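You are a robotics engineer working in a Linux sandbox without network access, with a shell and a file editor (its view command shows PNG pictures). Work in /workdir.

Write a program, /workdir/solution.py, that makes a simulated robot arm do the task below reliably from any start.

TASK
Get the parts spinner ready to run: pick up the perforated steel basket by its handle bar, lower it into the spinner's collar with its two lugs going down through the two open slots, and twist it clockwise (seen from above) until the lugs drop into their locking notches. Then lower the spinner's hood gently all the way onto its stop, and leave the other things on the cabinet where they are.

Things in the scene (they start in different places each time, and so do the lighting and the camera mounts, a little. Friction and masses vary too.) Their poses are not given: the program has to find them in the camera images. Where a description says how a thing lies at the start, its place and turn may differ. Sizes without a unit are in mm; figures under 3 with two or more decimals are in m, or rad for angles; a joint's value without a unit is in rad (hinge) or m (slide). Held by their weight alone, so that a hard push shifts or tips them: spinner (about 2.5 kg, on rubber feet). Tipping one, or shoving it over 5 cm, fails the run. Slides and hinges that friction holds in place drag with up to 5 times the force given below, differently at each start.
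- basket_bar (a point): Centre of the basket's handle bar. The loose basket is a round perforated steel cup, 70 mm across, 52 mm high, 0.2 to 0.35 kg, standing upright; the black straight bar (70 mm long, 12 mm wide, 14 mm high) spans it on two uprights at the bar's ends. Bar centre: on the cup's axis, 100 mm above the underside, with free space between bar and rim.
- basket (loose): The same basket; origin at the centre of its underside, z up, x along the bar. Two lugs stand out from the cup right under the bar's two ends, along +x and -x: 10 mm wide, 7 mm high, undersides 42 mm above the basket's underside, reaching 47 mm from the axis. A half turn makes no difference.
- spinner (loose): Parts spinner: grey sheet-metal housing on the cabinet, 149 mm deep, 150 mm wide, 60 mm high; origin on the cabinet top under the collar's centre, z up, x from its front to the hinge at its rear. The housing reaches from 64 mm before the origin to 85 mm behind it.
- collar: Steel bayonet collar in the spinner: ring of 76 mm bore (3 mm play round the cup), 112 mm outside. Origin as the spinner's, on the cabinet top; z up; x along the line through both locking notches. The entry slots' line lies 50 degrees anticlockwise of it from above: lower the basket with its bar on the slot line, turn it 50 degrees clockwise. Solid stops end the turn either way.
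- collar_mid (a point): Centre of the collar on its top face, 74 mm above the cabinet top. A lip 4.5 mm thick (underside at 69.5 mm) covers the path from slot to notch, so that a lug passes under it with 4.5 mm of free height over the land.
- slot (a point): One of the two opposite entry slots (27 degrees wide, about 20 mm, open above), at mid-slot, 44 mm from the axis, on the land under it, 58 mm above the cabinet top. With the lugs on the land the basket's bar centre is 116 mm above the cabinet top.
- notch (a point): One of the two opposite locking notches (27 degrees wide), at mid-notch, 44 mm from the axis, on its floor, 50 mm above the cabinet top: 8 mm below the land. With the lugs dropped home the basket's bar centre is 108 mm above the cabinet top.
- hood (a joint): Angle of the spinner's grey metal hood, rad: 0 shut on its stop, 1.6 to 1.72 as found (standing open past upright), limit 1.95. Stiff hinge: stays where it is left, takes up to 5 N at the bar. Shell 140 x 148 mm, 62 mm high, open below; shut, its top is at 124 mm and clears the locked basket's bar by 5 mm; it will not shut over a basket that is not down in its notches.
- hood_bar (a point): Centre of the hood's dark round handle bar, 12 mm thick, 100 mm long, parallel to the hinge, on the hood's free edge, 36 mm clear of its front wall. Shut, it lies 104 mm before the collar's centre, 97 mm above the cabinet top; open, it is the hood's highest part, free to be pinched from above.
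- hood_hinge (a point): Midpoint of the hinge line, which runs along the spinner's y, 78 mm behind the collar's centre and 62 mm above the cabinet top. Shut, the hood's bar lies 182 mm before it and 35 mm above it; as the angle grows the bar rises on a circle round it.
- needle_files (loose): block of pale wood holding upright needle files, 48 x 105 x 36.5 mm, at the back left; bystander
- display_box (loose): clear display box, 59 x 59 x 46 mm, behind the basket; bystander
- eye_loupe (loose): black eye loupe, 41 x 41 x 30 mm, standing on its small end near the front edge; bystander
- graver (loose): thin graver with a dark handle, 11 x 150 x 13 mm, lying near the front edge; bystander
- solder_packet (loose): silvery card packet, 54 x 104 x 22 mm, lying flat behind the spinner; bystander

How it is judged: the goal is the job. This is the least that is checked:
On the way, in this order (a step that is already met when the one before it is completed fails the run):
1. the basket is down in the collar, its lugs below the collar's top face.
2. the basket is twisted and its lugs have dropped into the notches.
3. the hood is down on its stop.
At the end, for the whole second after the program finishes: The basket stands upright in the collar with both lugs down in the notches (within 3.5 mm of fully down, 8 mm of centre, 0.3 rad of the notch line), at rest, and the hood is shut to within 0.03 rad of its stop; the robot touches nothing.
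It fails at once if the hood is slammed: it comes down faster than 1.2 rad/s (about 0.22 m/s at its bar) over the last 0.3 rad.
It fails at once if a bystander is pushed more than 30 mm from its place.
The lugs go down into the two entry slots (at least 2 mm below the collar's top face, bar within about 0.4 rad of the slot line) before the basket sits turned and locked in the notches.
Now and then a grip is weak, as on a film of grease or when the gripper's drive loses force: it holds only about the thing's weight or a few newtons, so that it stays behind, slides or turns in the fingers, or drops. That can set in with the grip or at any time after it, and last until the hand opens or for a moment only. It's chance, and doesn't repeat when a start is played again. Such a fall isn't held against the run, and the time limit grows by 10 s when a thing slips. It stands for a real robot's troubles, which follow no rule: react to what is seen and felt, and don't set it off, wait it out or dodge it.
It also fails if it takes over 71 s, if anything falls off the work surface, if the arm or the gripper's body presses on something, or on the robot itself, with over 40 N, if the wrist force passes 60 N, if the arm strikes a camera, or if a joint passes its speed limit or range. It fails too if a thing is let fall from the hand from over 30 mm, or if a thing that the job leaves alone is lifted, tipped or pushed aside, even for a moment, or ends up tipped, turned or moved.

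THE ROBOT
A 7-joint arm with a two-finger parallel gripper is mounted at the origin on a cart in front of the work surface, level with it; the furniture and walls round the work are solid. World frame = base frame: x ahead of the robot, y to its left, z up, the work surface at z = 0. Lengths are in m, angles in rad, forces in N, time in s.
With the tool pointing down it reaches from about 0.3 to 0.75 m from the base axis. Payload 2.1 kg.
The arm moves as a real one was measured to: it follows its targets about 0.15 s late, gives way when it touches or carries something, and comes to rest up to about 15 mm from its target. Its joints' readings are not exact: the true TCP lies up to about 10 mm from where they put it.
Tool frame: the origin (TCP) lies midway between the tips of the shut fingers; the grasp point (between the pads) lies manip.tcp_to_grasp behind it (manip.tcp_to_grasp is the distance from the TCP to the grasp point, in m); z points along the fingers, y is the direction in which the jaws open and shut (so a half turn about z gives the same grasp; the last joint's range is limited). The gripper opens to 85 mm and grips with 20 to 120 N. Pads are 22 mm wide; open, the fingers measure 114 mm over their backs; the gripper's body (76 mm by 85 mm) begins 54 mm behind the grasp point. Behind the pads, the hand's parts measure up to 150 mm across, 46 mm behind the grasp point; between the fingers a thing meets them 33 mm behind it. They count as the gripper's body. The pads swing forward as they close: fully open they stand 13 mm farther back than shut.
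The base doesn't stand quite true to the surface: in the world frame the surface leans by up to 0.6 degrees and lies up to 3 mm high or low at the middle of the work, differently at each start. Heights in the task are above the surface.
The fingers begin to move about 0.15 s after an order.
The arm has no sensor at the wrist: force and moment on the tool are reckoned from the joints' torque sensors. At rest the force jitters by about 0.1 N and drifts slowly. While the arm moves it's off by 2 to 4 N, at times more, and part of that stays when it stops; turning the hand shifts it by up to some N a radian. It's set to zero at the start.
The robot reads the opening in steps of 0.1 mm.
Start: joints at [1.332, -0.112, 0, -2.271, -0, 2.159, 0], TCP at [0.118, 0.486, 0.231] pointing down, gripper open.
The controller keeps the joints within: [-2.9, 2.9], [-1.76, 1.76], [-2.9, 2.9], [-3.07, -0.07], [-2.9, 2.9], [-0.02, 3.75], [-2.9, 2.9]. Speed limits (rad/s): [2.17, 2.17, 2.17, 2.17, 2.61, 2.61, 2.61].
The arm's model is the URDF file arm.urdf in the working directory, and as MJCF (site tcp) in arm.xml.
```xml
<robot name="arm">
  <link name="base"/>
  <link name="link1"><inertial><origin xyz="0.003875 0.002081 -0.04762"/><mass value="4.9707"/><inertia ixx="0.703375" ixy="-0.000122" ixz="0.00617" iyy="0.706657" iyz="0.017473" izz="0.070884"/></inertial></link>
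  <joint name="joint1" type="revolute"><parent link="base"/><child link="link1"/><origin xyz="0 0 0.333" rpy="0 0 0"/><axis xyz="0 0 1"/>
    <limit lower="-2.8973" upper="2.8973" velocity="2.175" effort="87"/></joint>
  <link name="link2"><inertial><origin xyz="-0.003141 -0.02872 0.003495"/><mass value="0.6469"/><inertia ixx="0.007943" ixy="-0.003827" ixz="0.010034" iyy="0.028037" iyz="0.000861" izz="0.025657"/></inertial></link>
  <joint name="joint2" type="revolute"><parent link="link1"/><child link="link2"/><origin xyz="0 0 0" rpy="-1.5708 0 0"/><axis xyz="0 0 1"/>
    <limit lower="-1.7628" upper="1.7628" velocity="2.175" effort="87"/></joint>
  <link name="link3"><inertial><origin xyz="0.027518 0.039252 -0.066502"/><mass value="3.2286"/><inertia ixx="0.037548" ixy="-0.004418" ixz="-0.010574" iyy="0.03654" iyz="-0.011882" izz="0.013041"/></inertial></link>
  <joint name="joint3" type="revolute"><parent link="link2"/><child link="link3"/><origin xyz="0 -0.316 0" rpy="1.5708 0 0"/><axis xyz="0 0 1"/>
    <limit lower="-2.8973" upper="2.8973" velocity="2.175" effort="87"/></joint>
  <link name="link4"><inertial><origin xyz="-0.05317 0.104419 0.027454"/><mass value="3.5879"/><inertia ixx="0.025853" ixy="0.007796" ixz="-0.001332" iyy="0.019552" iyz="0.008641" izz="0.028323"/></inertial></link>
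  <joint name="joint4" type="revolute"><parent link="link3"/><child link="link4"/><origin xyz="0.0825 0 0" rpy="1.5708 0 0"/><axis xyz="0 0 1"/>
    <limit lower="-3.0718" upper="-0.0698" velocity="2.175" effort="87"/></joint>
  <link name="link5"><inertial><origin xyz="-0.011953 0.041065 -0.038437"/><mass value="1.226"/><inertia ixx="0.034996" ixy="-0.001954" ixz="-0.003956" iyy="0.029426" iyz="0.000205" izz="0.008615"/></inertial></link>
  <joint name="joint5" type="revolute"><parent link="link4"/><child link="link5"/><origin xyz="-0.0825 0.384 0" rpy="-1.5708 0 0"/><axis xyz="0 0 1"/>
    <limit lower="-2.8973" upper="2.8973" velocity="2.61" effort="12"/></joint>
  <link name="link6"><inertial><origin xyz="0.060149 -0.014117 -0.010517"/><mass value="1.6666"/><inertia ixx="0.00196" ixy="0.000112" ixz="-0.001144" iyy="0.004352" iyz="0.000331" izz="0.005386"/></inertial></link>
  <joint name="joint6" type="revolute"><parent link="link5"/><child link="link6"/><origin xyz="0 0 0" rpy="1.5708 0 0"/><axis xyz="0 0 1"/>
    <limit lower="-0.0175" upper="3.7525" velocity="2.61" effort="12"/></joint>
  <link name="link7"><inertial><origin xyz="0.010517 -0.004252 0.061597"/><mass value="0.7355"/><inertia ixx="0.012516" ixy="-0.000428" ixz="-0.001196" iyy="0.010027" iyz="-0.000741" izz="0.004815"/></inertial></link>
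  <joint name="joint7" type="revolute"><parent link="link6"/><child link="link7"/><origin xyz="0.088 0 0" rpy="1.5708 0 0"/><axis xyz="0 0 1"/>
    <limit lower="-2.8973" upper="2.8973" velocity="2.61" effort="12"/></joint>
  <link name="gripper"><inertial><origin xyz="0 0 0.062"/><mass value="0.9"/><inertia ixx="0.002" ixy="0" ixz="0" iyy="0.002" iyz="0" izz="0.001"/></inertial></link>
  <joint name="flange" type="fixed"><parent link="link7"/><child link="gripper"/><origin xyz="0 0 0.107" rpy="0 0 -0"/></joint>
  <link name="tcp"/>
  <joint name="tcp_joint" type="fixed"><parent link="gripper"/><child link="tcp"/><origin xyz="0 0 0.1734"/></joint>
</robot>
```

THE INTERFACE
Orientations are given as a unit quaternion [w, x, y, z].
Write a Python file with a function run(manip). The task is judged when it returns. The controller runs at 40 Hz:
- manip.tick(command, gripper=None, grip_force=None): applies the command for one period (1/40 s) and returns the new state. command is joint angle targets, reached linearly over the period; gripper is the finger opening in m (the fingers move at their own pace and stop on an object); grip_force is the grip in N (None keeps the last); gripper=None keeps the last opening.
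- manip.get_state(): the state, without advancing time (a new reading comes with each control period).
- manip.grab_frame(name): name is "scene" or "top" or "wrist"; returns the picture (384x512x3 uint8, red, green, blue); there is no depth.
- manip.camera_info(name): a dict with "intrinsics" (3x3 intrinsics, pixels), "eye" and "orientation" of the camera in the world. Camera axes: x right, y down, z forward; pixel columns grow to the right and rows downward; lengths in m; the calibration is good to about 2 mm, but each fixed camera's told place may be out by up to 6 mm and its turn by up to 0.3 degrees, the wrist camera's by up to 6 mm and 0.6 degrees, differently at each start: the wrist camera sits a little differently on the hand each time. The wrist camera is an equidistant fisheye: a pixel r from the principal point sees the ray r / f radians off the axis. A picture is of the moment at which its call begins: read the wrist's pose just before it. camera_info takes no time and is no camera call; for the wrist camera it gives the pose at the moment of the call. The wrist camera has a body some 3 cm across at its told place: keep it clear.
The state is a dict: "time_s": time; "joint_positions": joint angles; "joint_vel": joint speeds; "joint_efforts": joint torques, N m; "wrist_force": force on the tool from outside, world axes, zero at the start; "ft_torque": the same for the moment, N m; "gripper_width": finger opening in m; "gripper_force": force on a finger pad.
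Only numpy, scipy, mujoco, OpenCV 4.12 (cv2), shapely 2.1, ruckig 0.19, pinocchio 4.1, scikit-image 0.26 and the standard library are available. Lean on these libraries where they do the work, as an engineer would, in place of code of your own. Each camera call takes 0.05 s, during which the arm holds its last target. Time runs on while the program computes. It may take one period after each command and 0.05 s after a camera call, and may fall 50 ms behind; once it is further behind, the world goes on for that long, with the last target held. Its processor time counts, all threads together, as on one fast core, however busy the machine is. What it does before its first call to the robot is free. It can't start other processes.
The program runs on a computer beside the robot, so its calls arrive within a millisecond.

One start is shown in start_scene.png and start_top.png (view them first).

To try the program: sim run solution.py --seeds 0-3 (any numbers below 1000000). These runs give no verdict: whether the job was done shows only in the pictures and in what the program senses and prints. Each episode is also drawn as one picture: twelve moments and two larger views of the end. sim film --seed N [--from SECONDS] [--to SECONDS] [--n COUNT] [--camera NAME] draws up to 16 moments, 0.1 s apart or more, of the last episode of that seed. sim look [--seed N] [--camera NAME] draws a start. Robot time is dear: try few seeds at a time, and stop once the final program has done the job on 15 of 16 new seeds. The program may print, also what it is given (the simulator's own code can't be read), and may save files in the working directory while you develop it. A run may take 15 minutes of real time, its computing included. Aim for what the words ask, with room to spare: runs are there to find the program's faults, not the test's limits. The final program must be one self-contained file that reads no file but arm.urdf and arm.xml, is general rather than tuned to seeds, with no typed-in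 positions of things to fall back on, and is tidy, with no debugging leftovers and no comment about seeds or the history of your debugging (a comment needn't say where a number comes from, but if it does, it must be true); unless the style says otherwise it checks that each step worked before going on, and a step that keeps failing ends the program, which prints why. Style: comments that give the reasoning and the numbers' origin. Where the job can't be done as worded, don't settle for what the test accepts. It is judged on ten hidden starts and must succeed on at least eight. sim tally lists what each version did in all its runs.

View /workdir/start_scene.png

View /workdir/start_top.png

```bash
cd /workdir; ls -la; cat arm.xml; sim --help; nproc; python -V
```

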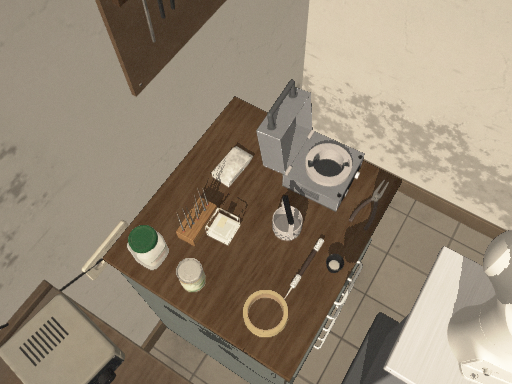

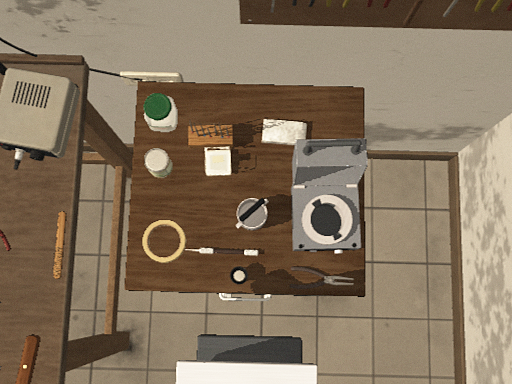

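```text
total 664
drwxr-xr-x  3 agent agent   4096 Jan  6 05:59 .
drwxr-xr-x 23 root  root    4096 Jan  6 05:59 ..
-rw-r--r--  1 agent agent   3563 Jan  1  1970 arm.urdf
-rw-r--r--  1 agent agent   2534 Jan  1  1970 arm.xml
drwxr-xr-x  2 agent agent   4096 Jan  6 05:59 pics
-rw-r--r--  1 agent agent 312937 Jan  1  1970 start_scene.png
-rw-r--r--  1 agent agent 341855 Jan  1  1970 start_top.png
<mujoco model="arm">
  <compiler angle="radian" eulerseq="XYZ"/>
  <worldbody>
    <body name="link1" pos="0 0 0.333" euler="0 0 0">
      <joint name="joint1" axis="0 0 1" range="-2.8973 2.8973" armature="0.178"/>
      <inertial pos="0.003875 0.002081 -0.04762" mass="4.9707" fullinertia="0.703375 0.706657 0.070884 -0.000122 0.00617 0.017473"/>
      <body name="link2" pos="0 0 0" euler="-1.5708 0 0">
        <joint name="joint2" axis="0 0 1" range="-1.7628 1.7628" armature="0.224"/>
        <inertial pos="-0.003141 -0.02872 0.003495" mass="0.6469" fullinertia="0.007943 0.028037 0.025657 -0.003827 0.010034 0.000861"/>
        <body name="link3" pos="0 -0.316 0" euler="1.5708 0 0">
          <joint name="joint3" axis="0 0 1" range="-2.8973 2.8973" armature="0.163"/>
          <inertial pos="0.027518 0.039252 -0.066502" mass="3.2286" fullinertia="0.037548 0.03654 0.013041 -0.004418 -0.010574 -0.011882"/>
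          <body name="link4" pos="0.0825 0 0" euler="1.5708 0 0">
            <joint name="joint4" axis="0 0 1" range="-3.0718 -0.0698" armature="0.0147"/>
            <inertial pos="-0.05317 0.104419 0.027454" mass="3.5879" fullinertia="0.025853 0.019552 0.028323 0.007796 -0.001332 0.008641"/>
            <body name="link5" pos="-0.0825 0.384 0" euler="-1.5708 0 0">
              <joint name="joint5" axis="0 0 1" range="-2.8973 2.8973" armature="0.0793"/>
              <inertial pos="-0.011953 0.041065 -0.038437" mass="1.226" fullinertia="0.034996 0.029426 0.008615 -0.001954 -0.003956 0.000205"/>
              <body name="link6" pos="0 0 0" euler="1.5708 0 0">
                <joint name="joint6" axis="0 0 1" range="-0.0175 3.7525" armature="0.0414"/>
                <inertial pos="0.060149 -0.014117 -0.010517" mass="1.6666" fullinertia="0.00196 0.004352 0.005386 0.000112 -0.001144 0.000331"/>
                <body name="link7" pos="0.088 0 0" euler="1.5708 0 0">
                  <joint name="joint7" axis="0 0 1" range="-2.8973 2.8973" armature="0.0268"/>
                  <inertial pos="0.010517 -0.004252 0.061597" mass="0.7355" fullinertia="0.012516 0.010027 0.004815 -0.000428 -0.001196 -0.000741"/>
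                  <body name="gripper" pos="0 0 0.107" euler="0 0 -0">
                    <inertial pos="0 0 0.062" mass="0.9" diaginertia="0.002 0.002 0.001"/>
                    <site name="tcp" pos="0 0 0.1734"/>
                  </body>
                </body>
              </body>
            </body>
          </body>
        </body>
      </body>
    </body>
  </worldbody>
</mujoco>usage: sim [-h] {run,look,film,tally} ...

positional arguments:
  {run,look,film,tally}

options:
  -h, --help            show this help message and exit
4
Python 3.13.15
```

```bash
cd /workdir; for c in run look film tally; do sim $c --help; done; ls pics; sim look --seed 1 --camera wrist; sim look --seed 1; sim look --seed 2 --camera top; ls pics
```

```text
usage: sim run [-h] [--seeds SEEDS] [--film] program

positional arguments:
  program

options:
  -h, --help     show this help message and exit
  --seeds SEEDS
  --film
usage: sim look [-h] [--seed SEED] [--camera CAMERA]

options:
  -h, --help       show this help message and exit
  --seed SEED
  --camera CAMERA
usage: sim film [-h] [--seed SEED] [--from START] [--to STOP] [--n N]
                [--camera CAMERA]

options:
  -h, --help       show this help message and exit
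  --seed SEED
  --from START
  --to STOP
  --n N
  --camera CAMERA
usage: sim tally [-h] [program]

positional arguments:
  program

options:
  -h, --help  show this help message and exit
picture: /workdir/pics/look_1.png
picture: /workdir/pics/look_2.png
picture: /workdir/pics/look_3.png
look_1.png
look_2.png
look_3.png
```

View /workdir/pics/look_1.png

View /workdir/pics/look_2.png

View /workdir/pics/look_3.png

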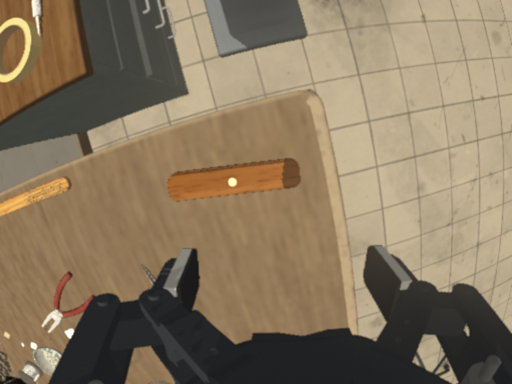

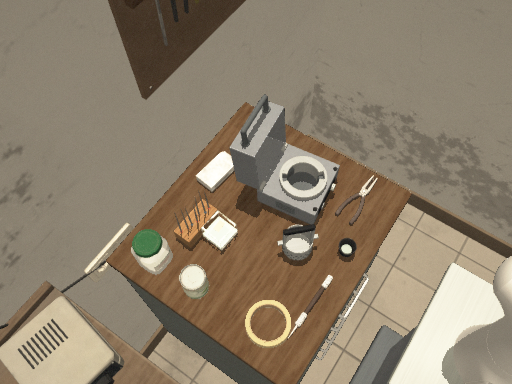

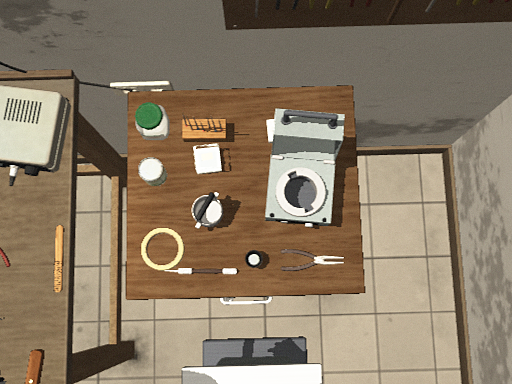

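```bash
cd /workdir; mkdir -p looks data; for s in 3 4 5 6 7 8 9 10 11 12 13 14; do p=$(sim look --seed $s --camera top | awk '{print $2}'); cp $p looks/top_$s.png; done
python -c "
import cv2,numpy as np
ims=[cv2.resize(cv2.imread(f'looks/top_{s}.png')[60:320,100:400],None,fx=1.6,fy=1.6,interpolation=cv2.INTER_CUBIC) for s in range(3,15)]
cv2.imwrite('m.png',np.vstack([np.hstack(ims[i*4:i*4+4]) for i in range(3)]))"
cat > probe.py <<'E'
import numpy as np
def run(manip):
    print(manip.get_state(), manip.tcp_to_grasp, [a for a in dir(manip) if a[0]!='_'])
    for n in ('scene','top','wrist'): print(n, manip.camera_info(n))
E
sim run probe.py --seeds 0
```

View /workdir/m.png

```text
seed 0: ran (1.3 s)
  peaks (forces smoothed over 0.04 s; joint_speed as a share of its limit): {'wrist_N': 0.06, 'joint_speed': 0.0}
  printed:
    {'time_s': 0.0, 'joint_positions': array([ 1.33199866e+00, -1.12204583e-01,  3.01649137e-06, -2.27243874e+00,
           -2.96819288e-07,  2.15901814e+00,  2.89897467e-06]), 'joint_vel': array([-2.10307742e-03, -1.21448065e-03, -1.71712550e-03, -1.81447019e-04,
            1.29521975e-03,  3.33262181e-03,  5.07783108e-05]), 'joint_efforts': array([ -0.04173736, -26.42115209,  -0.16873145,  22.68399674,
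             0.57751403,   2.52801284,   0.04784084]), 'wrist_force': array([0., 0., 0.]), 'ft_torque': array([-0.00354998, -0.00229626, -0.00533974]), 'gripper_force': 0.0, 'gripper_width': 0.085344} 0.0187 ['IKError', 'camera_info', 'get_state', 'grab_frame', 'tcp_to_grasp', 'tick']
    scene {'intrinsics': array([[492.55231466,   0.        , 266.46509083],
           [  0.        , 492.55231466, 186.63104653],
           [  0.        ,   0.        ,   1.        ]]), 'eye': array([0.26872697, 0.37923002, 1.07822272]), 'orientation': array([ 0.06926369, -0.24829949,  0.93780871, -0.23251824])}
    top {'intrinsics': array([[621.75332136,   0.        , 256.00990209],
           [  0.        , 621.75332136, 185.69929046],
           [  0.        ,   0.        ,   1.        ]]), 'eye': array([ 0.30697694, -0.01527802,  1.45112776]), 'orientation': array([-0.06894719,  0.70465243, -0.70305115,  0.06656064])}
    wrist {'intrinsics': array([[297.31863964,   0.        , 254.61351449],
           [  0.        , 297.31863964, 193.21458093],
           [  0.        ,   0.        ,   1.        ]]), 'eye': array([0.11800308, 0.4101982 , 0.37281558]), 'orientation': array([0.01700781, 0.1180411 , 0.98243067, 0.14355145])}
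1 run
```

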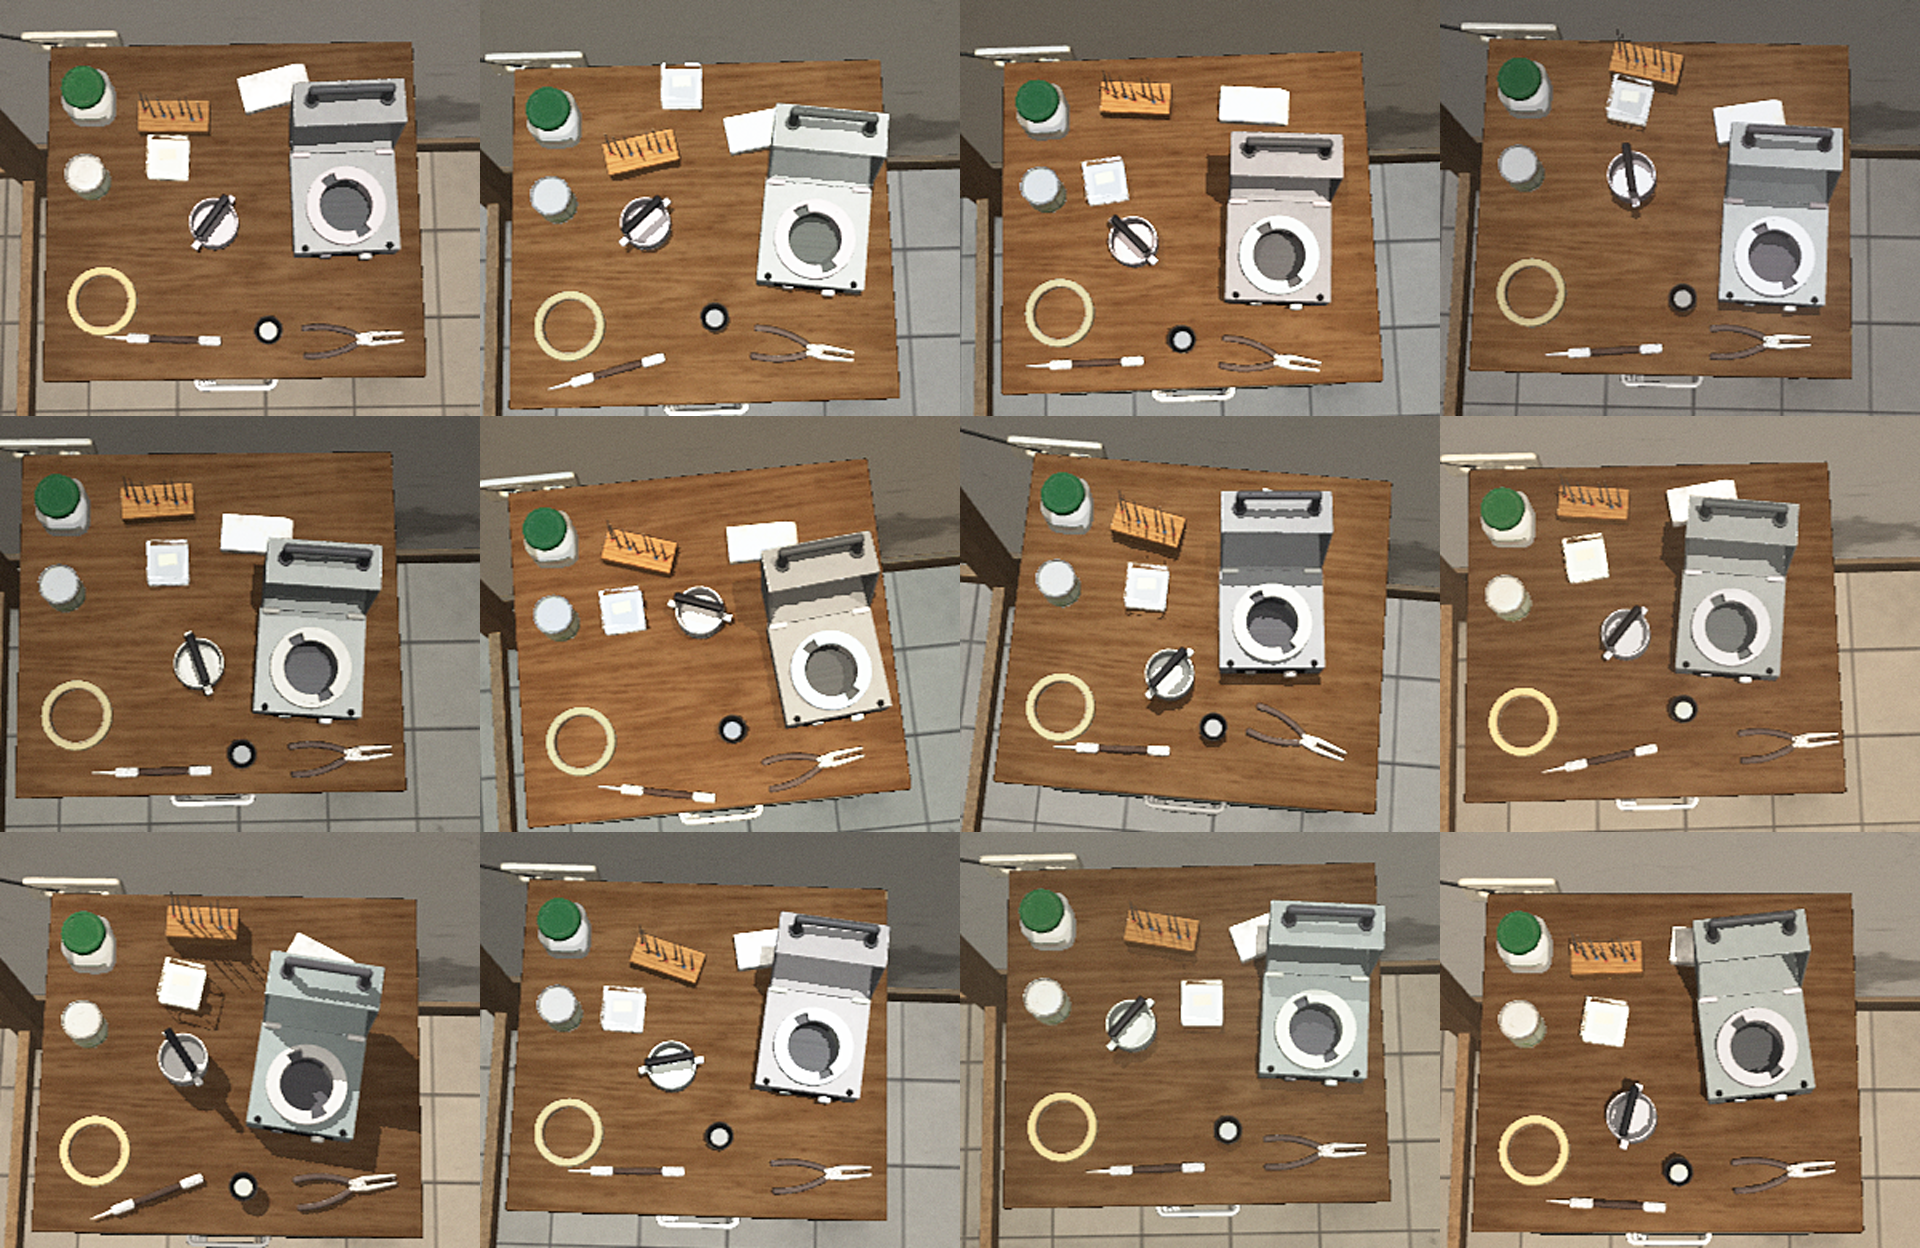

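```bash
cd /workdir; cat > survey.py <<'E'
import numpy as np, mujoco, pickle, time, hashlib
from scipy.spatial.transform import Rotation as Rot
m=mujoco.MjModel.from_xml_path('arm.xml'); d=mujoco.MjData(m)
def fk(q):
    d.qpos[:]=q; mujoco.mj_kinematics(m,d); return d.site_xpos[0].copy(), d.site_xmat[0].reshape(3,3).copy()
def ik(p,R,q):
    q=q.copy()
    for i in range(20):
        pp,RR=fk(q); mujoco.mj_comPos(m,d); J=np.zeros((6,7)); mujoco.mj_jacSite(m,d,J[:3],J[3:],0)
        e=np.r_[p-pp,Rot.from_matrix(R@RR.T).as_rotvec()]
        J=np.vstack([J,[0,0,1,0,0,0,0]]); e=np.r_[e,-q[2]]
        q+=np.linalg.solve(J,e)
        if np.abs(e).max()<1e-6: break
    return q
def down(y): return Rot.from_euler('z',y).as_matrix()@np.diag([1,-1,-1.])
def run(manip):
    log=[];pics=[]
    s=manip.get_state(); q=s['joint_positions'].copy()
    def tick(c,**k):
        s=manip.tick(c,**k); log.append((c.copy(),s)); return s
    def snap(n):
        i=manip.camera_info(n); s=manip.get_state(); pics.append((n,i,s,manip.grab_frame(n)))
    snap('top');snap('scene');snap('wrist')
    def go(p,y,T,g=None):
        nonlocal q
        q1=ik(np.array(p),down(y),ik(np.array(p),down(y),np.array([np.arctan2(p[1],p[0]),-.1,0,-2.27,0,2.16,0])))
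        n=int(T*40)
        for k in range(1,n+1):
            t=k/n; tick(q+(q1-q)*(10*t**3-15*t**4+6*t**5),gripper=g)
        q=q1
        for k in range(30): s=tick(q)
        pp,RR=fk(s['joint_positions']); print(np.round((pp-p)*1000,1),np.round(np.degrees(Rot.from_matrix(RR@down(y).T).as_rotvec()),2),np.round(s['joint_positions']-q,4),np.round(s['wrist_force'],1))
        snap('wrist')
    go([.5,.05,.23],0,2.5,.045)
    go([.5,.02,.17],0,1)
    go([.5,.02,.17],1,1.5)
    go([.47,-.15,.25],0,2,.012)
    go([.48,-.15,.17],0,1,0.0)
    go([.48,-.15,.17],.4,1,.085)
    # slow small ramps
    p0=np.array([.48,-.15,.17])
    for ax in range(3):
        for k in range(120):
            p=p0.copy(); p[ax]+=0.012*np.sin(2*np.pi*k/120); q=ik(p,down(.4),q); tick(q)
    snap('top');snap('scene')
    pickle.dump((log,pics),open('data/s_%s.pkl'%hashlib.md5(pics[0][1]['eye'].tobytes()).hexdigest()[:4],'wb'))
E
sim run survey.py --seeds 1-3; ls data
```

```text
seed 1: ran (24.35 s)
  peaks (forces smoothed over 0.04 s; joint_speed as a share of its limit): {'wrist_N': 1.01, 'joint_speed': 0.46}
  printed:
    [-3.6 -0.  -0.3] [0.09 0.22 0.75] [ 0.0183 -0.0075 -0.0181 -0.0085  0.     -0.0026 -0.0129] [-4.8  2.3 -0.4]
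    [-4.2  0.9 -0.2] [-0.04  1.29 -0.89] [ 0.0187  0.0032 -0.0167  0.009   0.     -0.0283  0.0175] [-4.6  0.6  0.1]
    [-4.   0.8 -0.2] [-0.04  1.25 -0.92] [ 0.0185  0.0032 -0.0167  0.009   0.     -0.0275  0.0178] [0.1 0.9 0.8]
    [ 4.4 -0.7 -5.5] [-0.05 -0.56  0.78] [ 0.017   0.0118 -0.0163 -0.0041  0.      0.0255 -0.0128] [-3.6  1.9  0.5]
    [-3.8  0.6 -1.1] [0.4  1.23 0.72] [ 0.011   0.0058 -0.0121  0.0095  0.     -0.0262 -0.0137] [-2.8  0.4  0.6]
    [-3.3  1.7 -1.1] [ 0.38  1.22 -0.93] [ 0.011   0.0058 -0.0098  0.0095  0.     -0.026   0.0175] [-2.5  0.7  1.1]
seed 2: ran (24.35 s)
  peaks (forces smoothed over 0.04 s; joint_speed as a share of its limit): {'wrist_N': 1.02, 'joint_speed': 0.46}
  printed:
    [-3.6 -0.  -0.3] [0.09 0.22 0.75] [ 0.0183 -0.0075 -0.0181 -0.0085  0.     -0.0026 -0.0129] [-0.6 -1.5 -0.3]
    [-4.2  0.9 -0.2] [-0.04  1.29 -0.89] [ 0.0187  0.0032 -0.0167  0.009   0.     -0.0283  0.0175] [ 0.6 -0.   1.7]
    [-4.   0.8 -0.1] [-0.04  1.25 -0.92] [ 0.0185  0.0032 -0.0167  0.009   0.     -0.0275  0.0178] [-0.3 -0.6  0.7]
    [ 4.4 -0.7 -5.5] [-0.05 -0.56  0.78] [ 0.017   0.0118 -0.0163 -0.0041  0.      0.0255 -0.0128] [-1.8 -1.3  0.1]
    [-3.8  0.6 -1.1] [0.4  1.23 0.72] [ 0.011   0.0058 -0.0121  0.0095  0.     -0.0262 -0.0137] [-1.9 -2.3  0.6]
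    [-3.4  1.7 -1.1] [ 0.38  1.22 -0.93] [ 0.011   0.0058 -0.0098  0.0094  0.     -0.026   0.0175] [-1.6 -2.2  0.3]
seed 3: ran (24.35 s)
  peaks (forces smoothed over 0.04 s; joint_speed as a share of its limit): {'wrist_N': 1.02, 'joint_speed': 0.46}
  printed:
    [-3.6 -0.  -0.3] [0.09 0.22 0.75] [ 0.0183 -0.0075 -0.0181 -0.0085  0.     -0.0026 -0.0129] [-0.  -2.7 -1.7]
    [-4.2  0.9 -0.2] [-0.04  1.29 -0.89] [ 0.0187  0.0032 -0.0167  0.0089  0.     -0.0283  0.0175] [-1.8 -1.6 -0.3]
    [-4.   0.8 -0.1] [-0.04  1.25 -0.92] [ 0.0185  0.0032 -0.0167  0.0089  0.     -0.0275  0.0178] [-1.3 -1.4 -0.9]
    [ 4.4 -0.7 -5.5] [-0.05 -0.56  0.78] [ 0.017   0.0119 -0.0163 -0.004   0.      0.0255 -0.0128] [ 0.6 -1.3 -1.3]
    [-3.8  0.6 -1.1] [0.4  1.23 0.72] [ 0.011   0.0057 -0.0121  0.0094  0.     -0.0262 -0.0137] [-1.5 -1.7 -2.4]
    [-3.4  1.7 -1.1] [ 0.38  1.22 -0.93] [ 0.011   0.0057 -0.0098  0.0094  0.     -0.026   0.0175] [-0.4 -1.3 -2.2]
seed 1 drawn, picture: /workdir/pics/film_4_1.png
seed 2 drawn, picture: /workdir/pics/film_4_2.png
seed 3 drawn, picture: /workdir/pics/film_4_3.png
3 run
s_0b77.pkl
s_a2f5.pkl
s_b5ab.pkl
```

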